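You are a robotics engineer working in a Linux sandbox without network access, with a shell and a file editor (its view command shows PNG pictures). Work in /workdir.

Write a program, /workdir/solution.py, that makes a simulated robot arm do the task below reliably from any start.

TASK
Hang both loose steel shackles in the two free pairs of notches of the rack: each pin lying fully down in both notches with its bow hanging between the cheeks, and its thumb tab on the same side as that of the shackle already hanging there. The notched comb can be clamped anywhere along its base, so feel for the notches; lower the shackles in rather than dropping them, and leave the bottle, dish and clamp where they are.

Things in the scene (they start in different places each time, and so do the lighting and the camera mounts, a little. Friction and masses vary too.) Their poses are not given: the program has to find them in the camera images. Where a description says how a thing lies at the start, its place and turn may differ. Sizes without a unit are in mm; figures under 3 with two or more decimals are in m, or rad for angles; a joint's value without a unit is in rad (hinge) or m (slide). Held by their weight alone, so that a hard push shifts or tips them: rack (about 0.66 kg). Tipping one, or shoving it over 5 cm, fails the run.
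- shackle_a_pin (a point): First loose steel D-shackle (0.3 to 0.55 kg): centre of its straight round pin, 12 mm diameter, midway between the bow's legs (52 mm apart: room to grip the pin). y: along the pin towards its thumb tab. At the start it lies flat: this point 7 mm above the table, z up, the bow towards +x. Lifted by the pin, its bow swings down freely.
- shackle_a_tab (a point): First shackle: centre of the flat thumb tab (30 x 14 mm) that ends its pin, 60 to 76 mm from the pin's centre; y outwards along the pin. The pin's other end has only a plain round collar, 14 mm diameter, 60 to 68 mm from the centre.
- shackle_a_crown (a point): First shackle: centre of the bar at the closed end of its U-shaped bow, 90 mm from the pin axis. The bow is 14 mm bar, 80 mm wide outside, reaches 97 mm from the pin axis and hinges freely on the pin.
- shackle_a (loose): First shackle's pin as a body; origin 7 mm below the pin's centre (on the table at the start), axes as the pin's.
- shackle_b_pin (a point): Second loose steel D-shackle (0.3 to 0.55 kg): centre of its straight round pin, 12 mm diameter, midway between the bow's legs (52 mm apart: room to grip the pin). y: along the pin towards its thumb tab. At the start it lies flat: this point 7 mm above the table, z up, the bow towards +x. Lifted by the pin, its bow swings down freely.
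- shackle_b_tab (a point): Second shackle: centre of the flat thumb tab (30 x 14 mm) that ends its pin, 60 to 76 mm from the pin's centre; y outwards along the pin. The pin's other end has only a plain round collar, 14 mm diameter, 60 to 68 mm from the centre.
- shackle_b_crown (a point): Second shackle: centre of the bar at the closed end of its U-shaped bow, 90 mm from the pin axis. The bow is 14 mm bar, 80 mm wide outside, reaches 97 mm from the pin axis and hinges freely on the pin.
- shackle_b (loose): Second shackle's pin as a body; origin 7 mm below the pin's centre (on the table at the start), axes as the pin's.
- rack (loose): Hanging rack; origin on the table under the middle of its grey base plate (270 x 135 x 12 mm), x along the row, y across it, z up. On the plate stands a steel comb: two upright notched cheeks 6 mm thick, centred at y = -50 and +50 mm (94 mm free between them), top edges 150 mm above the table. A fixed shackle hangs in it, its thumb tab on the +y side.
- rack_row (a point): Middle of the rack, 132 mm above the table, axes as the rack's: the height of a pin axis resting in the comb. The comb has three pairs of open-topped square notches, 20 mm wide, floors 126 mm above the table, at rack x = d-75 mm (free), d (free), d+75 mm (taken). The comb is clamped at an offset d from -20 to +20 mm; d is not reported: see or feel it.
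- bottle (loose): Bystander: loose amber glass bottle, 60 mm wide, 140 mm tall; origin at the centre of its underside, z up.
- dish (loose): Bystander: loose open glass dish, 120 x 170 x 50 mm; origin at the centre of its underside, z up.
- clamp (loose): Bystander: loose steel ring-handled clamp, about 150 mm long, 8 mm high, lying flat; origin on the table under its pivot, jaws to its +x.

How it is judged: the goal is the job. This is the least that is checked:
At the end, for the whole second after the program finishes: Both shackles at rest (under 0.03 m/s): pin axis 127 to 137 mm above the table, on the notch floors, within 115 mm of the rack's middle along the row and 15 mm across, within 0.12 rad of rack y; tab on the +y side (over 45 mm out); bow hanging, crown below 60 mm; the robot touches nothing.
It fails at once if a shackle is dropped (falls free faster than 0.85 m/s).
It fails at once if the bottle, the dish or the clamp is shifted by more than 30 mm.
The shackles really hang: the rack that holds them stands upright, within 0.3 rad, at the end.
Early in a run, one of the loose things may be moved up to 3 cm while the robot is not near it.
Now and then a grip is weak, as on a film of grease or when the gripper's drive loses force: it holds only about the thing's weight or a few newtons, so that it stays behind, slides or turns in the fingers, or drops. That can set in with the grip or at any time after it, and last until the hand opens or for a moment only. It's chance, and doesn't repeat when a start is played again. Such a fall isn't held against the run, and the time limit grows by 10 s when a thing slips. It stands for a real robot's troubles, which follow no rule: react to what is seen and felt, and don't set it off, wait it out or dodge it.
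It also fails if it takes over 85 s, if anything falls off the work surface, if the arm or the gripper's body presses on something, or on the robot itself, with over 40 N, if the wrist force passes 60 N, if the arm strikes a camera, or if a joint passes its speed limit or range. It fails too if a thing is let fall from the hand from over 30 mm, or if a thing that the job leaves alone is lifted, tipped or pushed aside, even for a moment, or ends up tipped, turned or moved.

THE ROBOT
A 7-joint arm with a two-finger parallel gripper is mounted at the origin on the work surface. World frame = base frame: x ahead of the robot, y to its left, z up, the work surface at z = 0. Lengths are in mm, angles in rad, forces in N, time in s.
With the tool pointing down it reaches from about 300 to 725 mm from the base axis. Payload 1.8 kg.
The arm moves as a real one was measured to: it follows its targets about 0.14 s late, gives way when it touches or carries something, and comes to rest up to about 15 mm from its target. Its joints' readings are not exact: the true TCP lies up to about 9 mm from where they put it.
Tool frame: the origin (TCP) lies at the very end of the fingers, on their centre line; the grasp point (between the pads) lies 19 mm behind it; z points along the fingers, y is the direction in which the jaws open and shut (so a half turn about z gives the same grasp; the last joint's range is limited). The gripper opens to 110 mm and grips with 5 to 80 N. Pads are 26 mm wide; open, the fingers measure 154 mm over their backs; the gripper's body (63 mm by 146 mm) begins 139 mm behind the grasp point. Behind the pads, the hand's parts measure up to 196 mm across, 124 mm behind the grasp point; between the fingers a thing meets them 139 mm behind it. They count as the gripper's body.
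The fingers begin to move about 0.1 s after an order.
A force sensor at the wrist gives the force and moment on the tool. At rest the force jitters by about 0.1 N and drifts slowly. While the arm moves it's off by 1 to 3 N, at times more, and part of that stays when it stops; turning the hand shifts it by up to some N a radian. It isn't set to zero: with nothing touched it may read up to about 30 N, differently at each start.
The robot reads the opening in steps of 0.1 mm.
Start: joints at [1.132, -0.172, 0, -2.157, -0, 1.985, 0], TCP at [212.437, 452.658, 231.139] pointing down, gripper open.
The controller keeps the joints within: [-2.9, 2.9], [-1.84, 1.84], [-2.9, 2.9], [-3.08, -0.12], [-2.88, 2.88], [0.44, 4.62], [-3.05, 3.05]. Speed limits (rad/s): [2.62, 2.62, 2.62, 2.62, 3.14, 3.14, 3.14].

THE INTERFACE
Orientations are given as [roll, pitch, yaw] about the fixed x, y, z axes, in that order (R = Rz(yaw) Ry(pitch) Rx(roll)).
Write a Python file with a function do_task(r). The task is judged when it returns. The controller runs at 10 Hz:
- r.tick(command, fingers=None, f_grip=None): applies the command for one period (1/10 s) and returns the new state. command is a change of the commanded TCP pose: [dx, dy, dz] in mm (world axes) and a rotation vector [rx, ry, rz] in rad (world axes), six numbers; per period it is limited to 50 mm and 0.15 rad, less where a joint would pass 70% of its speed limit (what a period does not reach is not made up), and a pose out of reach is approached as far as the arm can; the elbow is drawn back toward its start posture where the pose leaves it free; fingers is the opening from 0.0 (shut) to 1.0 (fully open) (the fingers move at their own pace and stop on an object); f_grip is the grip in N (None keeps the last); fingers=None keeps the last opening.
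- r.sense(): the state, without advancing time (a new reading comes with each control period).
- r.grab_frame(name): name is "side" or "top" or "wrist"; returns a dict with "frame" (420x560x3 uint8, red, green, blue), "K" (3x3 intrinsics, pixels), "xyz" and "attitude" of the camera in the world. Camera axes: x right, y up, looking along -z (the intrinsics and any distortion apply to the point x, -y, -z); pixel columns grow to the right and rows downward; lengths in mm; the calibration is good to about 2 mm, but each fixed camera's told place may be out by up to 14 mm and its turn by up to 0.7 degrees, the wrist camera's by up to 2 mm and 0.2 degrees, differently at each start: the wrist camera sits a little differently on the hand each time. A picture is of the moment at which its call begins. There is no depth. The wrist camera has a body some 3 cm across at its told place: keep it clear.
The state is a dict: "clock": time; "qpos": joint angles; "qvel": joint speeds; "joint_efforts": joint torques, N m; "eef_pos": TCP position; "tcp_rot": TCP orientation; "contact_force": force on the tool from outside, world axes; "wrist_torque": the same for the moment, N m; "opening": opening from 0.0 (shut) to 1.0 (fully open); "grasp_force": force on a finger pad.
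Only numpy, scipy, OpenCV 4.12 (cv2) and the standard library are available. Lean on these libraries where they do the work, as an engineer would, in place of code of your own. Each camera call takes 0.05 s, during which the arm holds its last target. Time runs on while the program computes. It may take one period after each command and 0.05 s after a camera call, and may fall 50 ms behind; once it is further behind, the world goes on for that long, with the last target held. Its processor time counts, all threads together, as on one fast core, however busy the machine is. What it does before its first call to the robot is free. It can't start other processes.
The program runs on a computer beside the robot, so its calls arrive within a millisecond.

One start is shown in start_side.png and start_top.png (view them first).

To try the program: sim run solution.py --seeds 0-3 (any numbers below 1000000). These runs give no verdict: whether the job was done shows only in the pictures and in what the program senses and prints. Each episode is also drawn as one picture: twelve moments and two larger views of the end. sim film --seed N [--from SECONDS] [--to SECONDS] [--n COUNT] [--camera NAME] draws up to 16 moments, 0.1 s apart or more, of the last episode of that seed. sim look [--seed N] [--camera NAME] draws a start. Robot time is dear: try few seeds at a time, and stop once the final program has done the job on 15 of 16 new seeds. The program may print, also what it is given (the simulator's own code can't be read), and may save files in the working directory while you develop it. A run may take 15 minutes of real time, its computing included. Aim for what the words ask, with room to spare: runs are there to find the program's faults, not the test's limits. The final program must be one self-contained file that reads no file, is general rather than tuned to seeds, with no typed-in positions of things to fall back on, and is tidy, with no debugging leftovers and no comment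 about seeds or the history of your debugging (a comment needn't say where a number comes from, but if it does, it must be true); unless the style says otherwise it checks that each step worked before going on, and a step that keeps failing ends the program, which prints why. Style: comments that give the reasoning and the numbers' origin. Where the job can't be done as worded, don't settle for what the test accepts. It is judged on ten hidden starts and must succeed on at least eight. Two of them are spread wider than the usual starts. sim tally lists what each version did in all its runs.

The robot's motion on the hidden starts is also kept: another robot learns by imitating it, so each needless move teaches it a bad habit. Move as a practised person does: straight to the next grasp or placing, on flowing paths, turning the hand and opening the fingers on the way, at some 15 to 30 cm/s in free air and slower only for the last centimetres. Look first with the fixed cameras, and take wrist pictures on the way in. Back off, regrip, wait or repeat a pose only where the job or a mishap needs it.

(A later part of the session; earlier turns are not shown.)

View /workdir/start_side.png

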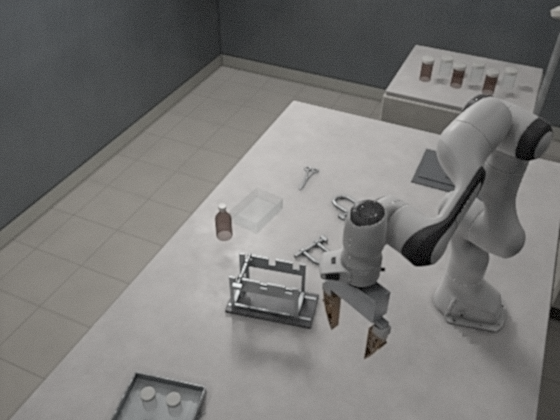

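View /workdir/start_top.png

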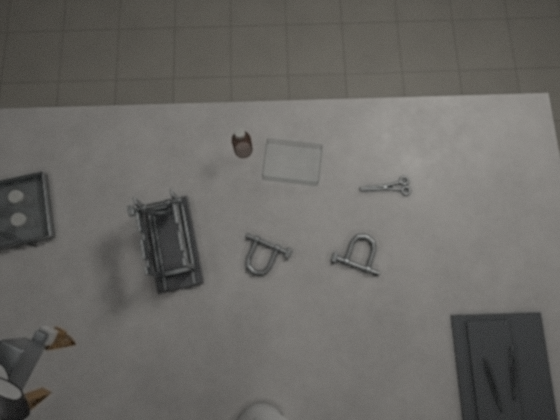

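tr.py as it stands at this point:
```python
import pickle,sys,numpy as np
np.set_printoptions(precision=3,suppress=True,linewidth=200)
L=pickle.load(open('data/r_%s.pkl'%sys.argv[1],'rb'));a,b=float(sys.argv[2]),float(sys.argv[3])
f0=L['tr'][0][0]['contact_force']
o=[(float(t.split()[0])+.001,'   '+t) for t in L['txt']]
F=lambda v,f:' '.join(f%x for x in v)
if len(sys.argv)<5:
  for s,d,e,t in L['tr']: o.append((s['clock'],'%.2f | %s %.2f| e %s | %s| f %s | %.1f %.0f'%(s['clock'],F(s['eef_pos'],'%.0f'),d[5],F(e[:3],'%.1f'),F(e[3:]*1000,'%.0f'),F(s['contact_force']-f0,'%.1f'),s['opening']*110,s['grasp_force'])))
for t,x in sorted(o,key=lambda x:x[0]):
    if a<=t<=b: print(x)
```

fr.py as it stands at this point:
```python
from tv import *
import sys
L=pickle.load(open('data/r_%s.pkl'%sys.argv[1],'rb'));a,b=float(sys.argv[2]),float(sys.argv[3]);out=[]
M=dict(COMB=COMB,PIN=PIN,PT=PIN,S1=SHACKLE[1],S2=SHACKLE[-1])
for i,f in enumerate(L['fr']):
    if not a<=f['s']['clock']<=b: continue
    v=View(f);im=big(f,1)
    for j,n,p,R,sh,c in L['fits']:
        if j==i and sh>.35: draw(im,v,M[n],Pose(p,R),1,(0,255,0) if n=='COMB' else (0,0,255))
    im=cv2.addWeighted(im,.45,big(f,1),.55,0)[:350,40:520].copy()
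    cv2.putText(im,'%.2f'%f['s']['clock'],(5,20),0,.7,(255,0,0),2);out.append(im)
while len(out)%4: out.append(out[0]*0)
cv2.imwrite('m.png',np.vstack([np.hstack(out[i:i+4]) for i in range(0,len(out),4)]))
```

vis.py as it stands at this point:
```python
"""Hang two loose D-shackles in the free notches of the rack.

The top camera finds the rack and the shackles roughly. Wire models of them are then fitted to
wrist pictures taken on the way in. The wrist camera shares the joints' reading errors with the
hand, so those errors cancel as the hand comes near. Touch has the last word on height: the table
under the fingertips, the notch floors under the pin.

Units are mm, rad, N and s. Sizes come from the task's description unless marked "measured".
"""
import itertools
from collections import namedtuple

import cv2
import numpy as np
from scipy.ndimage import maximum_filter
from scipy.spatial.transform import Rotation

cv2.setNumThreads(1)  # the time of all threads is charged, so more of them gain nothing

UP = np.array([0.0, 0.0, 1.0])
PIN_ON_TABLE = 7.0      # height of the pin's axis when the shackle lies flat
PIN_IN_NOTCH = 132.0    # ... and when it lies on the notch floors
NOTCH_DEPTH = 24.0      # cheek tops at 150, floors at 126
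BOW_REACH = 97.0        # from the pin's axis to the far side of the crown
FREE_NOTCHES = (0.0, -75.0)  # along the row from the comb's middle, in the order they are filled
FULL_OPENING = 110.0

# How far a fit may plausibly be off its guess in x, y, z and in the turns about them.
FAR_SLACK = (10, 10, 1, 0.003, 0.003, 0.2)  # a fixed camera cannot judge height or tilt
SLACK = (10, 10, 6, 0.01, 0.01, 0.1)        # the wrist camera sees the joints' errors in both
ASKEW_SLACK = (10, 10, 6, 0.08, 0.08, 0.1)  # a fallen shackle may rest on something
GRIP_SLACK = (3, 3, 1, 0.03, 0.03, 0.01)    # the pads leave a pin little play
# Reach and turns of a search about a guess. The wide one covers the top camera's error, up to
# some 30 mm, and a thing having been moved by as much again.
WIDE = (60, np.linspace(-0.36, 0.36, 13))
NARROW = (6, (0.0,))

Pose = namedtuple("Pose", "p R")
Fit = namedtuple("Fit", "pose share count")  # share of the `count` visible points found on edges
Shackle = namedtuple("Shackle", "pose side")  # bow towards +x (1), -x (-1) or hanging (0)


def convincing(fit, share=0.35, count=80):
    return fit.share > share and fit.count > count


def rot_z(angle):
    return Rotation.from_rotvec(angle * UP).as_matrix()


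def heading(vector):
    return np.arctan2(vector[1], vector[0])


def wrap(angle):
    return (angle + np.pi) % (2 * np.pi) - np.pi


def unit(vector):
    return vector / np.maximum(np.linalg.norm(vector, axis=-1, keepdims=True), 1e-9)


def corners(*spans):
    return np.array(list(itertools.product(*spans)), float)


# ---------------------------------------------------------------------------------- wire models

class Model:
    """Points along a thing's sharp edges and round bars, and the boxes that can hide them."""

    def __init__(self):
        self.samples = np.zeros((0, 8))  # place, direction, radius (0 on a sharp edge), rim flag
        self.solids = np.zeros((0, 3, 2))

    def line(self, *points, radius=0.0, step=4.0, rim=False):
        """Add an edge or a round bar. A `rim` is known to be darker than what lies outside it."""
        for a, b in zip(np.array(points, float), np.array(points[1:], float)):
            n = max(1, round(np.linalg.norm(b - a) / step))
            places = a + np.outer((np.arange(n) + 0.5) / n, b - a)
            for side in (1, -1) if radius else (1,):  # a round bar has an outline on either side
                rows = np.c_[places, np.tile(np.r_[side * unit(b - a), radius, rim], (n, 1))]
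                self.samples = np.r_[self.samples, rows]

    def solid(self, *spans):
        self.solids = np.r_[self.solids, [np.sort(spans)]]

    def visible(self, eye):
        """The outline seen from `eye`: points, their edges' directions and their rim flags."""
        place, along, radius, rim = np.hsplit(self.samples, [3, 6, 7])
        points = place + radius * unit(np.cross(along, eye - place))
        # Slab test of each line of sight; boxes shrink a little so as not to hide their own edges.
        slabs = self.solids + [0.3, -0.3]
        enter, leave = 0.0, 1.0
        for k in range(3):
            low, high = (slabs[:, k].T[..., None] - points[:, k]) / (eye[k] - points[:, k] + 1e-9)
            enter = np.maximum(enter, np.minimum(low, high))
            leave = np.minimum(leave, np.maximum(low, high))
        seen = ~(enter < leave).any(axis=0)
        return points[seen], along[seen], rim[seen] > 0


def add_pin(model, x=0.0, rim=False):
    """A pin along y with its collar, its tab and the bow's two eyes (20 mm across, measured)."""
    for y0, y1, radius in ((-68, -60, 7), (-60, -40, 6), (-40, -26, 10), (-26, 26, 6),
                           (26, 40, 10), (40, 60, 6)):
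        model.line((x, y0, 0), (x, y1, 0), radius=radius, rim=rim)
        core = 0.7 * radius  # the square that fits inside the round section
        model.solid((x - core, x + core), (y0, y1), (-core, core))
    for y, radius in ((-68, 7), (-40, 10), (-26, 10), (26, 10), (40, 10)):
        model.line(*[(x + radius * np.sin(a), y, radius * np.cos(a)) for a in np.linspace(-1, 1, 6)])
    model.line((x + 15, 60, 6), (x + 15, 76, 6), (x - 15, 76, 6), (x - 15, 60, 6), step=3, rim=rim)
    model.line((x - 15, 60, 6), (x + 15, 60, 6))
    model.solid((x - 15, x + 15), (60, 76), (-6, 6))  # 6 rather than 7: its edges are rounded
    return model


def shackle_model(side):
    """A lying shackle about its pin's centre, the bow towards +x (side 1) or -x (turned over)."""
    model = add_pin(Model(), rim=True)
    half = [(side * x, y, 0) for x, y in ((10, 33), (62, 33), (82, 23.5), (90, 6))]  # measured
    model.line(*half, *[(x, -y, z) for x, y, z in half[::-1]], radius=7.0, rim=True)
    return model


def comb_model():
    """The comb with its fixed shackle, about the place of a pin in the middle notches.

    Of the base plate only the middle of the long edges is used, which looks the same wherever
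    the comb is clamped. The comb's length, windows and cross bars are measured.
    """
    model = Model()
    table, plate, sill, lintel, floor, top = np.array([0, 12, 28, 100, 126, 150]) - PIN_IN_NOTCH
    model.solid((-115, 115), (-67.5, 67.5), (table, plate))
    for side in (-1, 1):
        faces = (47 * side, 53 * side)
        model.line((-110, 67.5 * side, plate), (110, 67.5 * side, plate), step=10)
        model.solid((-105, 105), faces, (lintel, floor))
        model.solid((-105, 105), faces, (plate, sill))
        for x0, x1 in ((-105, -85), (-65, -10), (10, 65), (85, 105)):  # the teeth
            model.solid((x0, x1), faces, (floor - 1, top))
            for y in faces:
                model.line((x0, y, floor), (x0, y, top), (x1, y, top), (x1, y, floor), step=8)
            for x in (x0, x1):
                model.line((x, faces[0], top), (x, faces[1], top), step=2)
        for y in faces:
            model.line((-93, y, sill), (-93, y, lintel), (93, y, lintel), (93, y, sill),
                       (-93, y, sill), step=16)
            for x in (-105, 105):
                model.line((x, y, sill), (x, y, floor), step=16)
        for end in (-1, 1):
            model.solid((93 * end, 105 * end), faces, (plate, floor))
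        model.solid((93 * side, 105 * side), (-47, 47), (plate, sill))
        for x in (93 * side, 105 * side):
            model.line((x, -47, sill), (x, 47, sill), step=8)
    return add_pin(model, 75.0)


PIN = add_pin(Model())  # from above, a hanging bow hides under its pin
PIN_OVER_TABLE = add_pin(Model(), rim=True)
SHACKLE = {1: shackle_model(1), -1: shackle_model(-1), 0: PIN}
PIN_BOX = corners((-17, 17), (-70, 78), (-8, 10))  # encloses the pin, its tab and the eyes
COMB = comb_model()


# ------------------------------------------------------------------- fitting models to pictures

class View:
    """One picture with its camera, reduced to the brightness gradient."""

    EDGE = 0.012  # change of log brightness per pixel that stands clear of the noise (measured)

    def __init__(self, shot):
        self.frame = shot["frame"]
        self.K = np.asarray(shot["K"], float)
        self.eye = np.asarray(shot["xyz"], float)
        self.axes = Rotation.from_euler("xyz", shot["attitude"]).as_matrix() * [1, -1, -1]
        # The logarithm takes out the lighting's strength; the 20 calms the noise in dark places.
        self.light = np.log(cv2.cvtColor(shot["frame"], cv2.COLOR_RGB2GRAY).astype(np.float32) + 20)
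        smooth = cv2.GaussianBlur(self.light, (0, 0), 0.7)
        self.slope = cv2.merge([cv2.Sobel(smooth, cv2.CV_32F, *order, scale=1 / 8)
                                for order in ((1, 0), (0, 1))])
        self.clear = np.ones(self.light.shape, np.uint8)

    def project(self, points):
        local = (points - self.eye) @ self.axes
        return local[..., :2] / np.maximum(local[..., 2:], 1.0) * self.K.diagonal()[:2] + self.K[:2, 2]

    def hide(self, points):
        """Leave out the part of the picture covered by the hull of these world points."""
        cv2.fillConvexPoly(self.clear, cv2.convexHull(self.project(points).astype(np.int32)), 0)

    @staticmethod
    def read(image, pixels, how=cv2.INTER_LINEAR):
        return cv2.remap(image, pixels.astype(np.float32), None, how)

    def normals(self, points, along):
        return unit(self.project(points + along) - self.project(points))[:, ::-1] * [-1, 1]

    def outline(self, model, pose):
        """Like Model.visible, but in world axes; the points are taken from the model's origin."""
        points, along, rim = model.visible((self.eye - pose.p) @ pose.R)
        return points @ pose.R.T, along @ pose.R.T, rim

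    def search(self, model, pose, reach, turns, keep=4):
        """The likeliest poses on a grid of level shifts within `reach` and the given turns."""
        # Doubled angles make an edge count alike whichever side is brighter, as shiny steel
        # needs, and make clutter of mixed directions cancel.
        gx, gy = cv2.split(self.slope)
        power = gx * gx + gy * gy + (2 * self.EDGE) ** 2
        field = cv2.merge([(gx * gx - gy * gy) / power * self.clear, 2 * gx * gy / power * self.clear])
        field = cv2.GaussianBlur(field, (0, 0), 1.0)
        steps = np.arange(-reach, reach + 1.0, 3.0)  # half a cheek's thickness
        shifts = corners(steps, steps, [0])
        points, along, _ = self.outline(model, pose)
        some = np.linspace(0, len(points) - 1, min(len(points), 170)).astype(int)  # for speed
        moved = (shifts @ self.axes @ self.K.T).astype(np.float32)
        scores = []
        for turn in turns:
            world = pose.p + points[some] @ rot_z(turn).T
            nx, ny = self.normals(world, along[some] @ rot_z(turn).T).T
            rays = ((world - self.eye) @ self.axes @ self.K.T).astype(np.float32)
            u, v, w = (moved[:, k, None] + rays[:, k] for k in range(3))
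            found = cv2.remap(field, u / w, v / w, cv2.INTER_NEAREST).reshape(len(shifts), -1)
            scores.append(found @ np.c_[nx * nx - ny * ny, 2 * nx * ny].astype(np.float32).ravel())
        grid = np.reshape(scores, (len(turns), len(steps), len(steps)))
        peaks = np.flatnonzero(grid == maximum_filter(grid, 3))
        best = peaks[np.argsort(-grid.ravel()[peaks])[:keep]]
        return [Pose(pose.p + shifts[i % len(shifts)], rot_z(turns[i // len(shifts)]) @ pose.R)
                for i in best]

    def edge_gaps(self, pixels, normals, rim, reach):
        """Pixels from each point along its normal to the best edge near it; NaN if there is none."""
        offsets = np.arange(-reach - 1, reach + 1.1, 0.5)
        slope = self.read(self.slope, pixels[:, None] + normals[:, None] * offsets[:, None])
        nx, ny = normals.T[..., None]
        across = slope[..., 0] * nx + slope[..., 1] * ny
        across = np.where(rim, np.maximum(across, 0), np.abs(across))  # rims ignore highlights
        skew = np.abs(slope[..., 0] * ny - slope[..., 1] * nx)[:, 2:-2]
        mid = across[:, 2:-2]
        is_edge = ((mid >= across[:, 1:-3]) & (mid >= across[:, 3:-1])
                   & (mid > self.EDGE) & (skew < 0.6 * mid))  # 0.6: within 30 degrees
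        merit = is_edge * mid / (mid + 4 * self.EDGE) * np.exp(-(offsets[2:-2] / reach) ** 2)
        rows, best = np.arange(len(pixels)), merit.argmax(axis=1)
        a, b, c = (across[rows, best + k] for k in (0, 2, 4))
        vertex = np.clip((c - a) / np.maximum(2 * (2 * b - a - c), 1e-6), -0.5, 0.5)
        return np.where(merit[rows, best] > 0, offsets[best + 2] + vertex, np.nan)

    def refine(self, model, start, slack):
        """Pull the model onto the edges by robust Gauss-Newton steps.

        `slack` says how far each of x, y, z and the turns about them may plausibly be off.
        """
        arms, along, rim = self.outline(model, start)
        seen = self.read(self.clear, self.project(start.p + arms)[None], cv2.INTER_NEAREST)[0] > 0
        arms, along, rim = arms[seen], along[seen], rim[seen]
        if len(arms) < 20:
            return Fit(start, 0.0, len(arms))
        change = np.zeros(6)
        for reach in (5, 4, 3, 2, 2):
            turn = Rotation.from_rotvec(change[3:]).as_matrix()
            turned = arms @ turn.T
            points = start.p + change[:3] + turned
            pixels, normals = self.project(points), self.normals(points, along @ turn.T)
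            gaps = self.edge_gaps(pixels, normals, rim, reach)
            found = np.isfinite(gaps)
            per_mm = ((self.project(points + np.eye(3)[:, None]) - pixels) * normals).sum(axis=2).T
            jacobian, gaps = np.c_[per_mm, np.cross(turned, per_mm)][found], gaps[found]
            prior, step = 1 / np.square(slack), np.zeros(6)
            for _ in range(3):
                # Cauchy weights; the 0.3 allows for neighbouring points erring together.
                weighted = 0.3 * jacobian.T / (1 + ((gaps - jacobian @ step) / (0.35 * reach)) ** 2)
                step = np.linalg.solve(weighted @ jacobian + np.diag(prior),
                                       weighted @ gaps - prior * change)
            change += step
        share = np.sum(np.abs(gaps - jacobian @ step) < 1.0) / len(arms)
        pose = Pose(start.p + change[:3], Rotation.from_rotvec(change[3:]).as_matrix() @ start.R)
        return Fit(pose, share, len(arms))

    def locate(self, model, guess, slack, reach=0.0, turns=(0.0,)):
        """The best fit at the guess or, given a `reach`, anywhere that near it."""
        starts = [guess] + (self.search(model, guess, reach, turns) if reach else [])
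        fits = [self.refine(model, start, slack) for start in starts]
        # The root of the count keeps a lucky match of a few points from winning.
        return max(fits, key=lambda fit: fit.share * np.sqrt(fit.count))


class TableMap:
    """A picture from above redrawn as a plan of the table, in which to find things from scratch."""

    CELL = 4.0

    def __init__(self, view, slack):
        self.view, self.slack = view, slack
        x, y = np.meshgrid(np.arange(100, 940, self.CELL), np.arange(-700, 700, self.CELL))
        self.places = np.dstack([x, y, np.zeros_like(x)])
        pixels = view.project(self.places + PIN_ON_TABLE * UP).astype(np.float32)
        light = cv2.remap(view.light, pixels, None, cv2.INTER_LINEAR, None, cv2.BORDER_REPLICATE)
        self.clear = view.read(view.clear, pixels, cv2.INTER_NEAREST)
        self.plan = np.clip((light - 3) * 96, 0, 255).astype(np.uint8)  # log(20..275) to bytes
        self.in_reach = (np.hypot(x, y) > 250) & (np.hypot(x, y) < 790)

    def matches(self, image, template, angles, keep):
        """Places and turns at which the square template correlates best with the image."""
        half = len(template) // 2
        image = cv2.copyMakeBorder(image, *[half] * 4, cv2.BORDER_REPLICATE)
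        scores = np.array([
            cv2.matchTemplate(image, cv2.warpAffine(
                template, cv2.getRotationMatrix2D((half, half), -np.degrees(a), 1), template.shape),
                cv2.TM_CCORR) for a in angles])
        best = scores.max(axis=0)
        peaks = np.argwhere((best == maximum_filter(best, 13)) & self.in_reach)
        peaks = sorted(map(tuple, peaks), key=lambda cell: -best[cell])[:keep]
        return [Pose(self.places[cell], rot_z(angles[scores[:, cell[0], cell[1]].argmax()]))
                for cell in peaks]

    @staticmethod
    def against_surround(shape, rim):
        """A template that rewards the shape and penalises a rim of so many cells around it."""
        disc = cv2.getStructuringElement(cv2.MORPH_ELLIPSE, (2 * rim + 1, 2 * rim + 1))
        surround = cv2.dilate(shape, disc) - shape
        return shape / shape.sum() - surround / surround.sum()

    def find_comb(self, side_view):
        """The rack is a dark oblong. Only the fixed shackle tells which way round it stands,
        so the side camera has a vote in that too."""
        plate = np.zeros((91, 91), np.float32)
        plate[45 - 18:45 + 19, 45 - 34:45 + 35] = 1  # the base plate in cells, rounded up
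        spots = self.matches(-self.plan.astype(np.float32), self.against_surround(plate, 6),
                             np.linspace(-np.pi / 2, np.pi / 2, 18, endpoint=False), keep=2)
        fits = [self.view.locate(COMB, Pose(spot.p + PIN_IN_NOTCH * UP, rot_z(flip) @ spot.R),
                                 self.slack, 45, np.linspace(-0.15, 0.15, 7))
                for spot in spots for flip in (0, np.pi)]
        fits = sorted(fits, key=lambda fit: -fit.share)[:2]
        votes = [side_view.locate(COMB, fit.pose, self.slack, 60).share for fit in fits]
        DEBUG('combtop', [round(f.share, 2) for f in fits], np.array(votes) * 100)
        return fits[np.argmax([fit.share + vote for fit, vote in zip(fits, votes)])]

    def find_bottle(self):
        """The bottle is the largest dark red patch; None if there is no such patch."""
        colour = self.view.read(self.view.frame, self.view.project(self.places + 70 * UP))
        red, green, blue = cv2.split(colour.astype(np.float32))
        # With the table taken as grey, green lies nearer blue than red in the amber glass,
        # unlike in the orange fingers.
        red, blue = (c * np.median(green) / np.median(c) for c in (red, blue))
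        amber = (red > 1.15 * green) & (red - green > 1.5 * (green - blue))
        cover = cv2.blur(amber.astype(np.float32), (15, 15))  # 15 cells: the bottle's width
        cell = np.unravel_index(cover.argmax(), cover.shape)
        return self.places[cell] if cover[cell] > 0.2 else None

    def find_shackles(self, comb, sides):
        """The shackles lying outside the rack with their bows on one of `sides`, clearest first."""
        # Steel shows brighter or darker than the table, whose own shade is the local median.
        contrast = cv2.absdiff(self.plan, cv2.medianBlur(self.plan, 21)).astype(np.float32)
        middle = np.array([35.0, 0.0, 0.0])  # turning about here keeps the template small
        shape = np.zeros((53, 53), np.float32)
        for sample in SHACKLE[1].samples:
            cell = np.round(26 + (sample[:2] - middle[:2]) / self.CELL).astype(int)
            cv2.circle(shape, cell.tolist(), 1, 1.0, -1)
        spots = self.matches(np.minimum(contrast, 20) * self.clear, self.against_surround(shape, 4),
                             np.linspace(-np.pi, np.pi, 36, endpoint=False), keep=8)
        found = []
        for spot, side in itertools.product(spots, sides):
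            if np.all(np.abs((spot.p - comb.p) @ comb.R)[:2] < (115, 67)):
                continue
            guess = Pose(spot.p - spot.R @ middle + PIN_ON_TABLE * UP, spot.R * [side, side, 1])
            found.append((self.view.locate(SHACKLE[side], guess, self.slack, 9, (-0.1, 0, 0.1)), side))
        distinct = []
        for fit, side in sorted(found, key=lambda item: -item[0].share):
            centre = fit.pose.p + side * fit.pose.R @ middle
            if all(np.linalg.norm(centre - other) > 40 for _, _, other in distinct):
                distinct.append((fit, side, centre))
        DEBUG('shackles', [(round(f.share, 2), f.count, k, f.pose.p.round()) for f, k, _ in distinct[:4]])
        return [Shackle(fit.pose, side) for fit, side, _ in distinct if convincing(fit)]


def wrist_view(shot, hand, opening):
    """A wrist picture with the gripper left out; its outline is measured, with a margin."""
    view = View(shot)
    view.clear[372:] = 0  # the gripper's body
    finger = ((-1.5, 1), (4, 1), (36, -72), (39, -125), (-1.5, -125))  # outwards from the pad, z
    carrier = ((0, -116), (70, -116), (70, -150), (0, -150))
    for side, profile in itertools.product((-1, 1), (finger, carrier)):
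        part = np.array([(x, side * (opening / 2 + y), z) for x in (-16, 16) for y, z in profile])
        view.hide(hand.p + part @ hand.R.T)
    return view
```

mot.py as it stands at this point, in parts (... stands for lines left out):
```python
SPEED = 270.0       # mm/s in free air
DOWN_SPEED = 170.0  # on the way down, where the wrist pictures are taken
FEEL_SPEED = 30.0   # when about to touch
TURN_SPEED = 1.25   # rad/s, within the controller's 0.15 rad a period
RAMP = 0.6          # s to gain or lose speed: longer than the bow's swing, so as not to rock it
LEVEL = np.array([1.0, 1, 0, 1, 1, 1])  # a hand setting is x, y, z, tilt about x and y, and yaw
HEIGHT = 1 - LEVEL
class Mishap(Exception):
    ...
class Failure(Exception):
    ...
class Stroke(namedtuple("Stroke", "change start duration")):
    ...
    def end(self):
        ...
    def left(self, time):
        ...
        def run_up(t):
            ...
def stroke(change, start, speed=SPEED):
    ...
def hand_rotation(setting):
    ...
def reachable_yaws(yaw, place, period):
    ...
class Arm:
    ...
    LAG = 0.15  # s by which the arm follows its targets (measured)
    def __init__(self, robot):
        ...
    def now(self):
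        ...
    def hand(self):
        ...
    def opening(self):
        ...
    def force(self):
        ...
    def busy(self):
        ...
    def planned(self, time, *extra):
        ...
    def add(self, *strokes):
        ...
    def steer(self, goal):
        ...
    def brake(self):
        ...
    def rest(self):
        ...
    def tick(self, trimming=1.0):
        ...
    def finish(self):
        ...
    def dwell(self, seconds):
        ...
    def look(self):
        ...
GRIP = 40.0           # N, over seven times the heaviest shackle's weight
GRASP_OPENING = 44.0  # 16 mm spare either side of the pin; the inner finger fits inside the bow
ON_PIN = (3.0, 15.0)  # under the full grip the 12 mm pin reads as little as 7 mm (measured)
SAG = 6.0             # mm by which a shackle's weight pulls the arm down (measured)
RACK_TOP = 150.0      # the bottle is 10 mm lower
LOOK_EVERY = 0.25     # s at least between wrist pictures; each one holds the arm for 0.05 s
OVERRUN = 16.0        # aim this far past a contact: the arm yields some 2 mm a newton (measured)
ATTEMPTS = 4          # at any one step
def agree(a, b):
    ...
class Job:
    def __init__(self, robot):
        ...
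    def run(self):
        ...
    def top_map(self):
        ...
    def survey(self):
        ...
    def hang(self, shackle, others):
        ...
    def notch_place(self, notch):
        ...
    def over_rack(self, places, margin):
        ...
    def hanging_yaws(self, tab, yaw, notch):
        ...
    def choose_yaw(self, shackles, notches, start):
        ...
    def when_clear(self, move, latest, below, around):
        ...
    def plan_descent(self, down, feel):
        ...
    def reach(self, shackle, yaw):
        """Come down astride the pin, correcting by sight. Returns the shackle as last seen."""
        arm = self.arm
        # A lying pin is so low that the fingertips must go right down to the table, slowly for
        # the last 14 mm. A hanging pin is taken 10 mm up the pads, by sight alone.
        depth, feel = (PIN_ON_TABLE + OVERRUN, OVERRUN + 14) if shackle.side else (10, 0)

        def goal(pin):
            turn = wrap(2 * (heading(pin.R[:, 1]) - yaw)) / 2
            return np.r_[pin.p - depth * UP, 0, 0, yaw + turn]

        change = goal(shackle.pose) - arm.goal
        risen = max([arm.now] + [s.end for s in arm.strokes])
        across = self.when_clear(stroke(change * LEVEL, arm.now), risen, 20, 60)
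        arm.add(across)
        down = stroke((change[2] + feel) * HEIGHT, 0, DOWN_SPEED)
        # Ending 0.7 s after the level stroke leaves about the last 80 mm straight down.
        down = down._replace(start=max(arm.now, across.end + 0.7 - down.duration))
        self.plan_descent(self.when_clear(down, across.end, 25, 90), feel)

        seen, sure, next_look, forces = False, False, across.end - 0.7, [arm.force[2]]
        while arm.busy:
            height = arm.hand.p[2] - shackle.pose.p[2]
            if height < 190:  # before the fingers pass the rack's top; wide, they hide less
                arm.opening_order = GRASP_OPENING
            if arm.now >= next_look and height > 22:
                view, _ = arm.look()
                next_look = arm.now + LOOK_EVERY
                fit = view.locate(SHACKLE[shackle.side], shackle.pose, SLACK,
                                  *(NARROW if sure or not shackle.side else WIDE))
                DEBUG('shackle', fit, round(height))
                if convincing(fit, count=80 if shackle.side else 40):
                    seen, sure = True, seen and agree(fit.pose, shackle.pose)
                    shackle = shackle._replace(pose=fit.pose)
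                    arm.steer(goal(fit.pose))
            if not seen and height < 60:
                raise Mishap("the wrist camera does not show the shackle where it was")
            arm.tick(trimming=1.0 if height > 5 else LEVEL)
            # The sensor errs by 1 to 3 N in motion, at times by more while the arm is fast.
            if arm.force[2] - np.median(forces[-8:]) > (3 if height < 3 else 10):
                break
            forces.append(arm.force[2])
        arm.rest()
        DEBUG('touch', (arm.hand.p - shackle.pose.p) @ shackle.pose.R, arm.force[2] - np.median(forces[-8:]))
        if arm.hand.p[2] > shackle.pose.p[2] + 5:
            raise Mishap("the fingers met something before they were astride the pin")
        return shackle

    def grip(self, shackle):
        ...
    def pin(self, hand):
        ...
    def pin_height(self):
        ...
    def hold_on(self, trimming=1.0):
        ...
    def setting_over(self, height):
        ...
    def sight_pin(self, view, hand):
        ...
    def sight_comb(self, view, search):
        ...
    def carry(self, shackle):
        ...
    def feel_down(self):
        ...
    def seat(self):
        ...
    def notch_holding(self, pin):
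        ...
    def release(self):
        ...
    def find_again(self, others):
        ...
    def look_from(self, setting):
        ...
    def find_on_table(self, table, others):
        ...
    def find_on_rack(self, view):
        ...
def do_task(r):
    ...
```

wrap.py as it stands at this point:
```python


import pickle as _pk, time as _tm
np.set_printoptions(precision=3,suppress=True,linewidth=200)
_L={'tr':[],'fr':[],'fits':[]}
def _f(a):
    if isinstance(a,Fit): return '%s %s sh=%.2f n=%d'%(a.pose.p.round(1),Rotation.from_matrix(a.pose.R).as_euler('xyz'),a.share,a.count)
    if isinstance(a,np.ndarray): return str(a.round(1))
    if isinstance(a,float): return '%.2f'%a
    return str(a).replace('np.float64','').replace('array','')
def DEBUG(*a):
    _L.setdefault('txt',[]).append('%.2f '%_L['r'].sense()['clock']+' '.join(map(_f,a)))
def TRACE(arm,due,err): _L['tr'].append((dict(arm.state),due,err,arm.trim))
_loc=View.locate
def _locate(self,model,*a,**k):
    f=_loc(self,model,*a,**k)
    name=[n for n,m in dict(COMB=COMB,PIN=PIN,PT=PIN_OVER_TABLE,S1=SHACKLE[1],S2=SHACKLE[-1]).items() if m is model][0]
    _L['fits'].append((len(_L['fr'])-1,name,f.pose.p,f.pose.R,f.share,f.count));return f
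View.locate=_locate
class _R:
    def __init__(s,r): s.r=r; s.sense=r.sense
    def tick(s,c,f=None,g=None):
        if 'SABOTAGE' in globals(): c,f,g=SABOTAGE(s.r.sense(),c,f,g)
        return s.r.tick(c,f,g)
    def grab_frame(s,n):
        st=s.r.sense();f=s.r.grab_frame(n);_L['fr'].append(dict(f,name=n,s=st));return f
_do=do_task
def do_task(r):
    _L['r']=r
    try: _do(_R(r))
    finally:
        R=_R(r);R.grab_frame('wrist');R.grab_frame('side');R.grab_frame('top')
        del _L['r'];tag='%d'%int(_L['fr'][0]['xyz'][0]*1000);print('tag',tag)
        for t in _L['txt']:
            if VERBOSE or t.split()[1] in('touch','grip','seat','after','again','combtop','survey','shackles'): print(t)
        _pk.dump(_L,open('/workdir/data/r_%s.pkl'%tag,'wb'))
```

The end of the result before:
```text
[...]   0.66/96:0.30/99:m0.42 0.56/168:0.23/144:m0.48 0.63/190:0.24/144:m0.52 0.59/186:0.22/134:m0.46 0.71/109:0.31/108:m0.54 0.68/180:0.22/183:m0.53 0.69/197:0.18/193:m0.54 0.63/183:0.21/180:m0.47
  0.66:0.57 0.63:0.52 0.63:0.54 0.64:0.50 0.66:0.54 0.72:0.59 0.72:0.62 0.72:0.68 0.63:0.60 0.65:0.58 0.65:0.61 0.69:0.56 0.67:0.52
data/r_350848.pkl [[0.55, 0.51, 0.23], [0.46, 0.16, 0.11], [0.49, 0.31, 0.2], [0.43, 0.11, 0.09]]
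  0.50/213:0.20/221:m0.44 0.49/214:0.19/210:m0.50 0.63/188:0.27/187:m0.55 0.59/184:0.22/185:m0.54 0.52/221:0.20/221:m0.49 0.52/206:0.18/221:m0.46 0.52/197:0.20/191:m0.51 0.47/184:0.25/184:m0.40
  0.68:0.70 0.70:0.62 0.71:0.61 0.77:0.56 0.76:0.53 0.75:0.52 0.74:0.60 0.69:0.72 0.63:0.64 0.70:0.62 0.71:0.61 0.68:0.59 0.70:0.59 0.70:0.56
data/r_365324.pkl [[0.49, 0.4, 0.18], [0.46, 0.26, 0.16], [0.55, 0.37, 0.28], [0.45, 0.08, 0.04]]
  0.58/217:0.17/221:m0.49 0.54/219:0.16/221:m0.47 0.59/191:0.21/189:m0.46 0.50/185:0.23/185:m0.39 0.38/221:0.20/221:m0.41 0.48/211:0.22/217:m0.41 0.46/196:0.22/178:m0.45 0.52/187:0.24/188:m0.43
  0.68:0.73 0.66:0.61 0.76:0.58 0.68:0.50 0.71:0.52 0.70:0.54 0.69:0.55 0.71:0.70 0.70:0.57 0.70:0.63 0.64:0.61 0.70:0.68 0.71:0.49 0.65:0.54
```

```bash
cd /workdir; python3 - <<'E'
def rep(a,b):
    global s
    assert a in s,a
    s=s.replace(a,b)
s=open('vis.py').read()
a=s.index("    model.line((x + 15, 60, 6)");b=s.index("def shackle_model")
tab=s[a:b];s=s[:a]+"    return add_tab(model, x, rim)\n\n\n"+s[b:]
rep("def add_pin(","def add_tab(model, x=0.0, rim=False):\n"+tab+"def add_pin(")
rep("PIN = add_pin(Model()) ","TAB = add_tab(Model())\nPIN = add_pin(Model()) ")
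rep("if len(arms) < 20:","if len(arms) < 12:")
rep("\n# Reach and turns","\nPART_SLACK = (1, 1, 0.3, 0.001, 0.001, 0.01)  # for a part of a thing already fitted\n# Reach and turns")
rep('''

class TableMap''','''
    def tab_vote(self, pin):
        """Above zero if the tab is at the end where this pose has it, below if at the other."""
        here, there = (self.refine(TAB, pose, PART_SLACK) for pose in (pin, half_turned(pin)))
        return here.share - there.share if min(here.count, there.count) >= 12 else 0.0


class TableMap''')
rep('''def heading(''','''def half_turned(pose):
    return Pose(pose.p, pose.R * [-1, -1, 1])


def heading(''')
a=s.index("        fits = sorted(fits");b=s.index("    def find_bottle")
s=s[:a]+'''
        def merit(fit):
            from_side = side_view.locate(COMB, fit.pose, self.slack, 60)
            return sum(whole.share + view.refine(PIN, Pose(whole.pose.p + 75 * whole.pose.R[:, 0],
                                                           whole.pose.R), PART_SLACK).share
                       for view, whole in ((self.view, fit), (side_view, from_side)))

        return max(sorted(fits, key=lambda fit: -fit.share)[:2], key=merit)

'''+s[b:]
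a=s.index("        found = []\n");b=s.index("def wrist_view")
s=s[:a]+'''        found = []
        for spot in spots:
            if np.all(np.abs((spot.p - comb.p) @ comb.R)[:2] < (115, 67)):
                continue
            place = spot.p - spot.R @ middle + PIN_ON_TABLE * UP
            fits = {side: self.view.locate(SHACKLE[side], Pose(place, spot.R * [side, side, 1]),
                                           self.slack, 12, np.linspace(-0.12, 0.12, 5))
                    for side in sides}
            side = max(sides, key=lambda s: fits[s].share + self.view.tab_vote(fits[s].pose))
            DEBUG('cand', fits[side], side)
            if convincing(fits[side]):
                found.append((fits[side], side))
        distinct = []
        for fit, side in sorted(found, key=lambda item: -item[0].share):
            if all(np.linalg.norm(fit.pose.p - other.pose.p) > 30 for other in distinct):
                distinct.append(Shackle(fit.pose, side))
        return distinct


'''+s[b:]
rep('''        # Doubled angles make an edge count alike whichever side is brighter, as shiny steel
        # needs, and make clutter of mixed directions cancel.
        gx, gy = cv2.split(self.slope)
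        power = gx * gx + gy * gy + (2 * self.EDGE) ** 2
        field = cv2.merge([(gx * gx - gy * gy) / power * self.clear, 2 * gx * gy / power * self.clear])
        field = cv2.GaussianBlur(field, (0, 0), 1.0)
''','''        field = cv2.copyTo(self.grain, self.clear)
''')
rep('''        self.clear = np.ones''','''        # Edge directions with their angles doubled: an edge then counts alike whichever side is
        # brighter, as shiny steel needs, and clutter of mixed directions cancels.
        gx, gy = cv2.split(self.slope)
        power = gx * gx + gy * gy + (2 * self.EDGE) ** 2
        grain = cv2.merge([(gx * gx - gy * gy) / power, 2 * gx * gy / power])
        self.grain = cv2.GaussianBlur(grain, (0, 0), 1.0)
        self.clear = np.ones''')
open('vis.py','w').write(s)
s=open('mot.py').read()
rep('''                    arm.steer(goal(fit.pose))
''','''                    tab_votes += view.tab_vote(fit.pose)
                    arm.steer(goal(fit.pose))
''')
rep('''        seen, sure, next_look, forces = False, False, across.end - 0.7, [arm.force[2]]
''','''        seen, sure, tab_votes = False, False, 0.0
        next_look, forces = across.end - 0.7, [arm.force[2]]
''')
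rep('''astride the pin")
''','''astride the pin")
        if shackle.side and tab_votes < -0.3:  # it fell with its other face up than was thought
            return Shackle(half_turned(shackle.pose), -shackle.side)
''')
rep("np.median(forces[-8:]))\n","np.median(forces[-8:]), tab_votes)\n")
open('mot.py','w').write(s)
E
sed -i "s/,'combtop','survey','shackles')/,'survey')/" wrap.py
(cat vis.py mot.py wrap.py; echo VERBOSE=0) > dev.py; sim run dev.py --seeds 6-9
```

```text
seed 6: ran (25.09 s, 0.29 s of it while the program computed)
  peaks (forces smoothed over 0.04 s; joint_speed as a share of its limit): {'wrist_N': 10.47, 'joint_speed': 0.49}
  printed:
    Both shackles hang in their notches.
    tag 328784
    0.39 survey [571.7 216.1 132. ] [-0.001 -0.    -0.085] sh=0.57 n=498 [752.  44.   0.]
    4.19 touch [-1.7 -1.7 -5.9] 5.10 1.36
    4.49 grip 8.43 41.65
    11.14 seat [ 0.3 -0.1 -2. ] 4.90
    11.89 after [580.9 222.9 137.5] [ 0.005 -0.003 -0.089] sh=0.57 n=117 [ 0.6  0.3 -1. ]
    16.09 touch [ 2.2  0.1 -8.8] 10.01 1.68
    16.39 grip 8.55 41.61
    22.39 seat [ 0.6  0.2 -2.4] 4.59
    23.14 after [507.  229.4 136.8] [ 0.008 -0.001 -0.085] sh=0.63 n=117 [ 1.5  0.7 -1.2]
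seed 7: ran (24.6 s, 0.25 s of it while the program computed)
  peaks (forces smoothed over 0.04 s; joint_speed as a share of its limit): {'wrist_N': 8.17, 'joint_speed': 0.53}
  printed:
    Both shackles hang in their notches.
    tag 315369
    0.35 survey [488.8 304.6 132. ] [-0.    -0.    -0.184] sh=0.56 n=515 [784.  84.   0.]
    5.35 touch [ 2.4  2.9 -8.4] 6.67 1.32
    5.65 grip 8.55 41.75
    11.70 seat [ 0.9 -0.9  2. ] 7.52
    12.45 after [494.7 312.8 134.7] [-0.026 -0.002 -0.186] sh=0.59 n=117 [ 0.6 -0.2 -2.5]
    15.45 touch [ 1.6 -0.8 -7. ] 3.05 1.19
    15.75 grip 8.43 40.00
    21.90 seat [ 0.3  0.3 -0.3] 6.02
    22.65 after [423.6 327.3 136.1] [ 0.013 -0.001 -0.187] sh=0.56 n=117 [ 0.7  0.4 -1.1]
seed 8: ran (22.75 s, 0.25 s of it while the program computed)
  peaks (forces smoothed over 0.04 s; joint_speed as a share of its limit): {'wrist_N': 11.69, 'joint_speed': 0.6}
  printed:
    Both shackles hang in their notches.
    tag 336466
    0.35 survey [658.2 155.1 132.1] [-0.    0.    0.21] sh=0.49 n=484 [788.  40.   0.]
    4.35 touch [ 1.4 -0.7 -8.2] 9.17 1.56
    4.65 grip 8.55 41.98
    9.55 seat [-0.1 -0.4 -1.2] 7.63
    10.30 after [659.5 167.  137. ] [-0.015 -0.001  0.19 ] sh=0.40 n=117 [ 1.1 -0.6 -2.1]
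    14.10 touch [-0.7 -1.6 -6.9] 7.95 1.86
    14.40 grip 8.55 40.93
    20.05 seat [ 0.  -1.3 -1.3] 7.24
    20.80 after [588.9 151.5 136.8] [-0.007 -0.     0.202] sh=0.61 n=117 [ 0.9 -1.7 -1.6]
seed 9: ran (23.58 s, 0.28 s of it while the program computed)
  peaks (forces smoothed over 0.04 s; joint_speed as a share of its limit): {'wrist_N': 10.41, 'joint_speed': 0.54}
  printed:
    Both shackles hang in their notches.
    tag 356475
    0.38 survey [523.3 325.4 132. ] [-0.     0.     0.188] sh=0.60 n=499 [832.  60.   0.]
    5.08 touch [ 1.4  1.2 -8. ] 7.43 2.37
    5.38 grip 8.55 43.17
    11.23 seat [ 0.6 -1.2 -1.6] 7.31
    11.98 after [514.3 322.9 135.3] [-0.031 -0.004  0.2  ] sh=0.63 n=117 [ 1.3 -1.2 -2.5]
    15.28 touch [ 0.4 -0.1 -3.1] 5.01 0.46
    15.58 grip 8.43 40.08
    20.88 seat [ 0.2  0.4 -0.7] 5.47
    21.63 after [440.1 309.1 133.9] [ 0.013 -0.     0.194] sh=0.60 n=117 [ 0.8  0.9 -4. ]
seed 6 drawn, picture: /workdir/pics/film_12_6.png
seed 7 drawn, picture: /workdir/pics/film_12_7.png
seed 8 drawn, picture: /workdir/pics/film_12_8.png
seed 9 drawn, picture: /workdir/pics/film_12_9.png
4 run
```

```bash
cd /workdir; python3 tr.py 356475 13 17.5 q; python3 tr.py 336466 7.4 10.5; python3 fr.py 356475 13 15; cp m.png a.png; python3 fr.py 336466 8 11; python3 -c "
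import cv2,numpy as np;cv2.imwrite('m.png',np.vstack([cv2.imread('a.png'),cv2.imread('m.png')]))"
cat > sab.py <<'E'
_S={'t':None,'n':0}
def SABOTAGE(s,c,f,g):
    tag='%d'%int(_L['fr'][0]['xyz'][0]*1000);p=s['eef_pos'];conds=PLAN[tag]
    if f>0:_S['t']=None
    elif _S['t'] is None and _S['n']<len(conds) and s['opening']<.12 and conds[_S['n']](p,c):
        _S['t']=s['clock'];_S['n']+=1;print('injected drop',round(s['clock'],2),p)
    if _S['t'] is not None and s['clock']-_S['t']<.25: f=.14
    return c,f,g
E
(cat vis.py mot.py wrap.py sab.py; cat <<'E'
VERBOSE=0
PLAN={'328784':[lambda p,c:p[2]>8, lambda p,c:p[2]<235 and c[2]<-3],
'315369':[lambda p,c:p[2]>240 and p[1]>0],
'336466':[lambda p,c:p[2]>240 and p[1]>125]}
E
) > dev.py; sim run dev.py --seeds 6-8
```

View /workdir/m.png

```text
   13.73 shackle [ 606.5 -129.5   12. ] [ 0.    -0.     2.128] sh=0.56 n=117 196
   14.08 shackle [ 610.8 -136.9   10. ] [ 0.    -0.     2.133] sh=0.65 n=165 149
   14.43 shackle [ 611.2 -138.2    8.7] [0.002 0.002 2.134] sh=0.62 n=202 91
   14.78 shackle [ 610.4 -137.9    8. ] [0.004 0.004 2.134] sh=0.61 n=186 34
   15.28 touch [ 0.4 -0.1 -3.1] 5.01 0.46
   15.58 grip 8.43 40.08
   16.73 held [-1.4 -0.2 -7. ] [-3.135  0.    -1.569] sh=0.66 n=47
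7.40 | 652 163 262 1.77| e 7.2 2.5 1.5 | 10 7 28| f -0.3 1.1 -4.5 | 8.4 40
   7.45 comb [659.1 167.5 139.1] [ 0.004 -0.016  0.205] sh=0.60 n=321 [652. 163. 262.]
7.55 | 660 166 259 1.78| e 1.8 2.7 4.7 | 10 5 23| f 1.2 -0.4 -3.1 | 8.4 40
7.65 | 661 166 255 1.78| e 0.4 2.8 3.5 | 11 1 16| f 0.7 0.5 -4.1 | 8.4 40
7.75 | 661 166 250 1.78| e -0.0 2.4 0.4 | 12 -5 8| f 1.0 0.3 -2.8 | 8.4 40
   7.80 comb [658.4 167.4 137.8] [ 0.001 -0.017  0.204] sh=0.62 n=310 [661. 166. 250.]
7.90 | 663 166 239 1.78| e -2.8 1.3 -5.5 | 11 -3 3| f 0.7 -0.3 -3.2 | 8.4 40
8.00 | 665 167 226 1.78| e -4.7 0.7 -5.8 | 10 3 2| f 0.9 0.4 -1.9 | 8.4 40
8.10 | 665 167 209 1.77| e -4.3 0.7 -2.8 | 9 3 2| f 0.1 1.0 -3.0 | 8.4 40
   8.15 comb [658.3 167.4 138.2] [ 0.001 -0.018  0.202] sh=0.67 n=287 [665. 167. 209.]
8.25 | 660 166 187 1.77| e -0.6 1.6 0.1 | 10 -4 2| f 0.1 -1.0 -4.4 | 8.4 40
8.35 | 659 166 175 1.77| e 0.8 1.7 0.2 | 9 -5 3| f 0.8 0.3 -4.7 | 8.4 40
8.45 | 659 166 166 1.77| e 1.2 1.5 0.5 | 7 -4 2| f 0.1 0.2 -4.7 | 8.4 40
8.55 | 659 166 159 1.77| e 1.2 1.3 0.5 | 5 -3 1| f 0.6 0.1 -4.2 | 8.4 40
8.65 | 659 166 156 1.77| e 1.0 1.1 -0.0 | 4 -1 1| f 0.6 0.2 -4.2 | 8.4 40
8.75 | 659 167 153 1.77| e 0.6 1.0 -0.9 | 3 -0 1| f 0.5 0.4 -4.0 | 8.4 40
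8.85 | 659 167 151 1.77| e 0.5 0.9 -1.8 | 3 0 1| f 0.8 -0.1 -4.1 | 8.4 40
8.95 | 659 167 149 1.77| e 0.5 0.8 -2.3 | 2 0 1| f 1.4 -0.4 -4.0 | 8.4 40
9.05 | 659 167 146 1.77| e 0.6 0.7 -2.2 | 2 -0 1| f 0.8 -0.1 -3.5 | 8.4 40
9.15 | 659 167 142 1.77| e 0.6 0.6 -1.8 | 1 -0 1| f 0.7 -0.4 -3.7 | 8.4 40
9.25 | 659 167 139 1.77| e 0.4 0.5 -1.4 | 1 -0 0| f -0.1 0.6 -4.0 | 8.4 40
9.35 | 660 167 136 1.77| e 0.2 0.5 -1.2 | 1 -0 0| f 0.7 0.3 -4.0 | 8.4 40
9.45 | 660 167 133 1.77| e 0.1 0.4 -1.3 | 0 -0 0| f 0.2 -0.3 -4.4 | 8.4 40
9.55 | 660 167 130 1.77| e -0.0 0.4 -2.0 | 0 0 0| f -1.5 -0.4 3.5 | 8.4 40
   9.55 seat [-0.1 -0.4 -1.2] 7.63
9.65 | 660 167 131 1.77| e -0.6 0.2 -0.2 | -1 2 0| f 0.0 -0.3 -0.9 | 8.4 40
9.75 | 661 168 131 1.77| e -1.5 -0.1 -0.5 | -1 4 0| f 1.1 -0.2 0.1 | 32.9 0
9.85 | 662 168 131 1.77| e -2.0 -0.2 -0.6 | -2 6 0| f 0.5 -0.4 0.1 | 42.6 0
9.95 | 662 168 131 1.77| e -2.0 -0.2 -0.5 | -2 6 0| f 0.8 -0.4 0.3 | 43.9 0
10.05 | 662 168 132 1.77| e -2.5 -0.3 1.3 | -2 7 0| f 0.8 -0.1 -1.2 | 44.0 0
10.15 | 663 168 138 1.77| e -2.9 -0.3 4.3 | -2 8 0| f 0.7 -0.1 -1.5 | 44.0 0
10.25 | 662 168 151 1.77| e -2.4 -0.0 6.3 | -1 5 1| f 2.3 0.3 -0.8 | 44.0 0
   10.30 comb [658.3 167.4 139. ] [ 0.001 -0.015  0.203] sh=0.65 n=296 [662. 168. 151.]
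   10.30 after [659.5 167.  137. ] [-0.015 -0.001  0.19 ] sh=0.40 n=117 [ 1.1 -0.6 -2.1]
10.40 | 662 167 178 1.77| e -2.2 0.2 5.8 | -2 7 1| f 0.8 2.0 0.5 | 44.0 0
10.50 | 661 167 194 1.77| e -1.4 0.5 3.0 | -2 9 2| f -0.3 0.6 -0.2 | 44.0 0
seed 6: ran (34.26 s, 1.21 s of it while the program computed)
  peaks (forces smoothed over 0.04 s; joint_speed as a share of its limit): {'wrist_N': 10.17, 'joint_speed': 0.49}
  printed:
    injected drop 5.08 [606.002  24.297  14.07 ]
    At 5.6 s the shackle slipped out of the fingers; looking for the shackle.
    injected drop 15.02 [584.526 225.007 231.045]
    At 15.5 s the shackle slipped out of the fingers; looking for the shackle.
    At 19.2 s the fingers closed to 2.4 mm, so not on the pin; looking for the shackle.
    Both shackles hang in their notches.
    tag 328784
    0.38 survey [571.7 216.1 132. ] [-0.001 -0.    -0.085] sh=0.57 n=498 [752.  44.   0.]
    4.28 touch [-1.3 -2.7 -7.1] 7.39 1.61
    4.58 grip 8.43 41.39
    9.77 touch [-0.6  1.  -8.6] 9.42 2.46
    10.07 grip 8.43 40.74
    17.26 again [582.3 222.9 153.8] [-0.083 -0.004 -0.084] sh=0.55 n=117 [ 1.6  0.5 15.5]
    18.86 touch [ 0.4 -0.1 -9.6] 0.29 1.46
    19.16 grip 2.42 4.89
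    21.06 again [584.6 227.3 137.6] [ 0.011 -0.005 -0.077] sh=0.54 n=117 [ 3.4  5.  -0.3]
    25.26 touch [ 1.9 -1.1 -9.1] 10.60 1.29
    25.56 grip 8.55 41.53
    31.56 seat [ 0.6  0.2 -2.8] 4.61
    32.31 after [507.4 229.4 137.5] [ 0.001 -0.001 -0.085] sh=0.64 n=117 [ 1.7  0.7 -0.5]
seed 7: ran (31.97 s, 0.42 s of it while the program computed)
  peaks (forces smoothed over 0.04 s; joint_speed as a share of its limit): {'wrist_N': 8.16, 'joint_speed': 0.55}
  printed:
    injected drop 8.28 [488.996   1.706 260.594]
    At 8.8 s the shackle slipped out of the fingers; looking for the shackle.
    Both shackles hang in their notches.
    tag 315369
    0.33 survey [488.8 304.6 132. ] [-0.    -0.    -0.184] sh=0.56 n=515 [784.  84.   0.]
    5.23 touch [ 3.5  0.7 -6.6] 9.47 0.82
    5.53 grip 8.55 40.89
    13.62 touch [ 0.3 -0.4 -7.3] 7.69 3.25
    13.92 grip 8.43 40.34
    18.97 seat [-0.1  0.5 -1.5] 4.95
    19.72 after [494.5 316.4 135. ] [-0.01   0.004 -0.197] sh=0.59 n=117 [ 0.2  0.4 -2.2]
    22.82 touch [-0.1 -0.4 -7.5] 7.05 1.62
    23.12 grip 8.43 40.00
    29.27 seat [ 0.2  0.1 -0.5] 6.26
    30.02 after [423.7 330.6 136.9] [ 0.002  0.    -0.195] sh=0.58 n=117 [ 0.6  0.3 -0.3]
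seed 8: ran (21.29 s, 0.74 s of it while the program computed)
  peaks (forces smoothed over 0.04 s; joint_speed as a share of its limit): {'wrist_N': 11.97, 'joint_speed': 0.6}
  printed:
    injected drop 6.98 [634.465 138.755 265.491]
    At 7.4 s the shackle slipped out of the fingers; looking for the shackle.
    Both shackles hang in their notches.
    tag 336466
    0.33 survey [658.2 155.1 132.1] [-0.    0.    0.21] sh=0.49 n=484 [788.  40.   0.]
    4.13 touch [ 0.  -0.5 -3.5] 13.81 1.72
    4.43 grip 8.43 42.30
    8.84 again [662.3 171.2 135.8] [-0.04  -0.013  0.203] sh=0.52 n=118 [ 3.8  2.7 -2.6]
    12.64 touch [-0.5 -1.3 -6.7] 7.83 0.64
    12.94 grip 8.55 41.01
    18.59 seat [ 0.2 -1.3 -0.5] 4.75
    19.34 after [589.8 151.8 137.4] [-0.009 -0.001  0.202] sh=0.63 n=117 [ 1.2 -1.7 -0.9]
seed 6 drawn, picture: /workdir/pics/film_15_6.png
seed 7 drawn, picture: /workdir/pics/film_15_7.png
seed 8 drawn, picture: /workdir/pics/film_15_8.png
3 run
```

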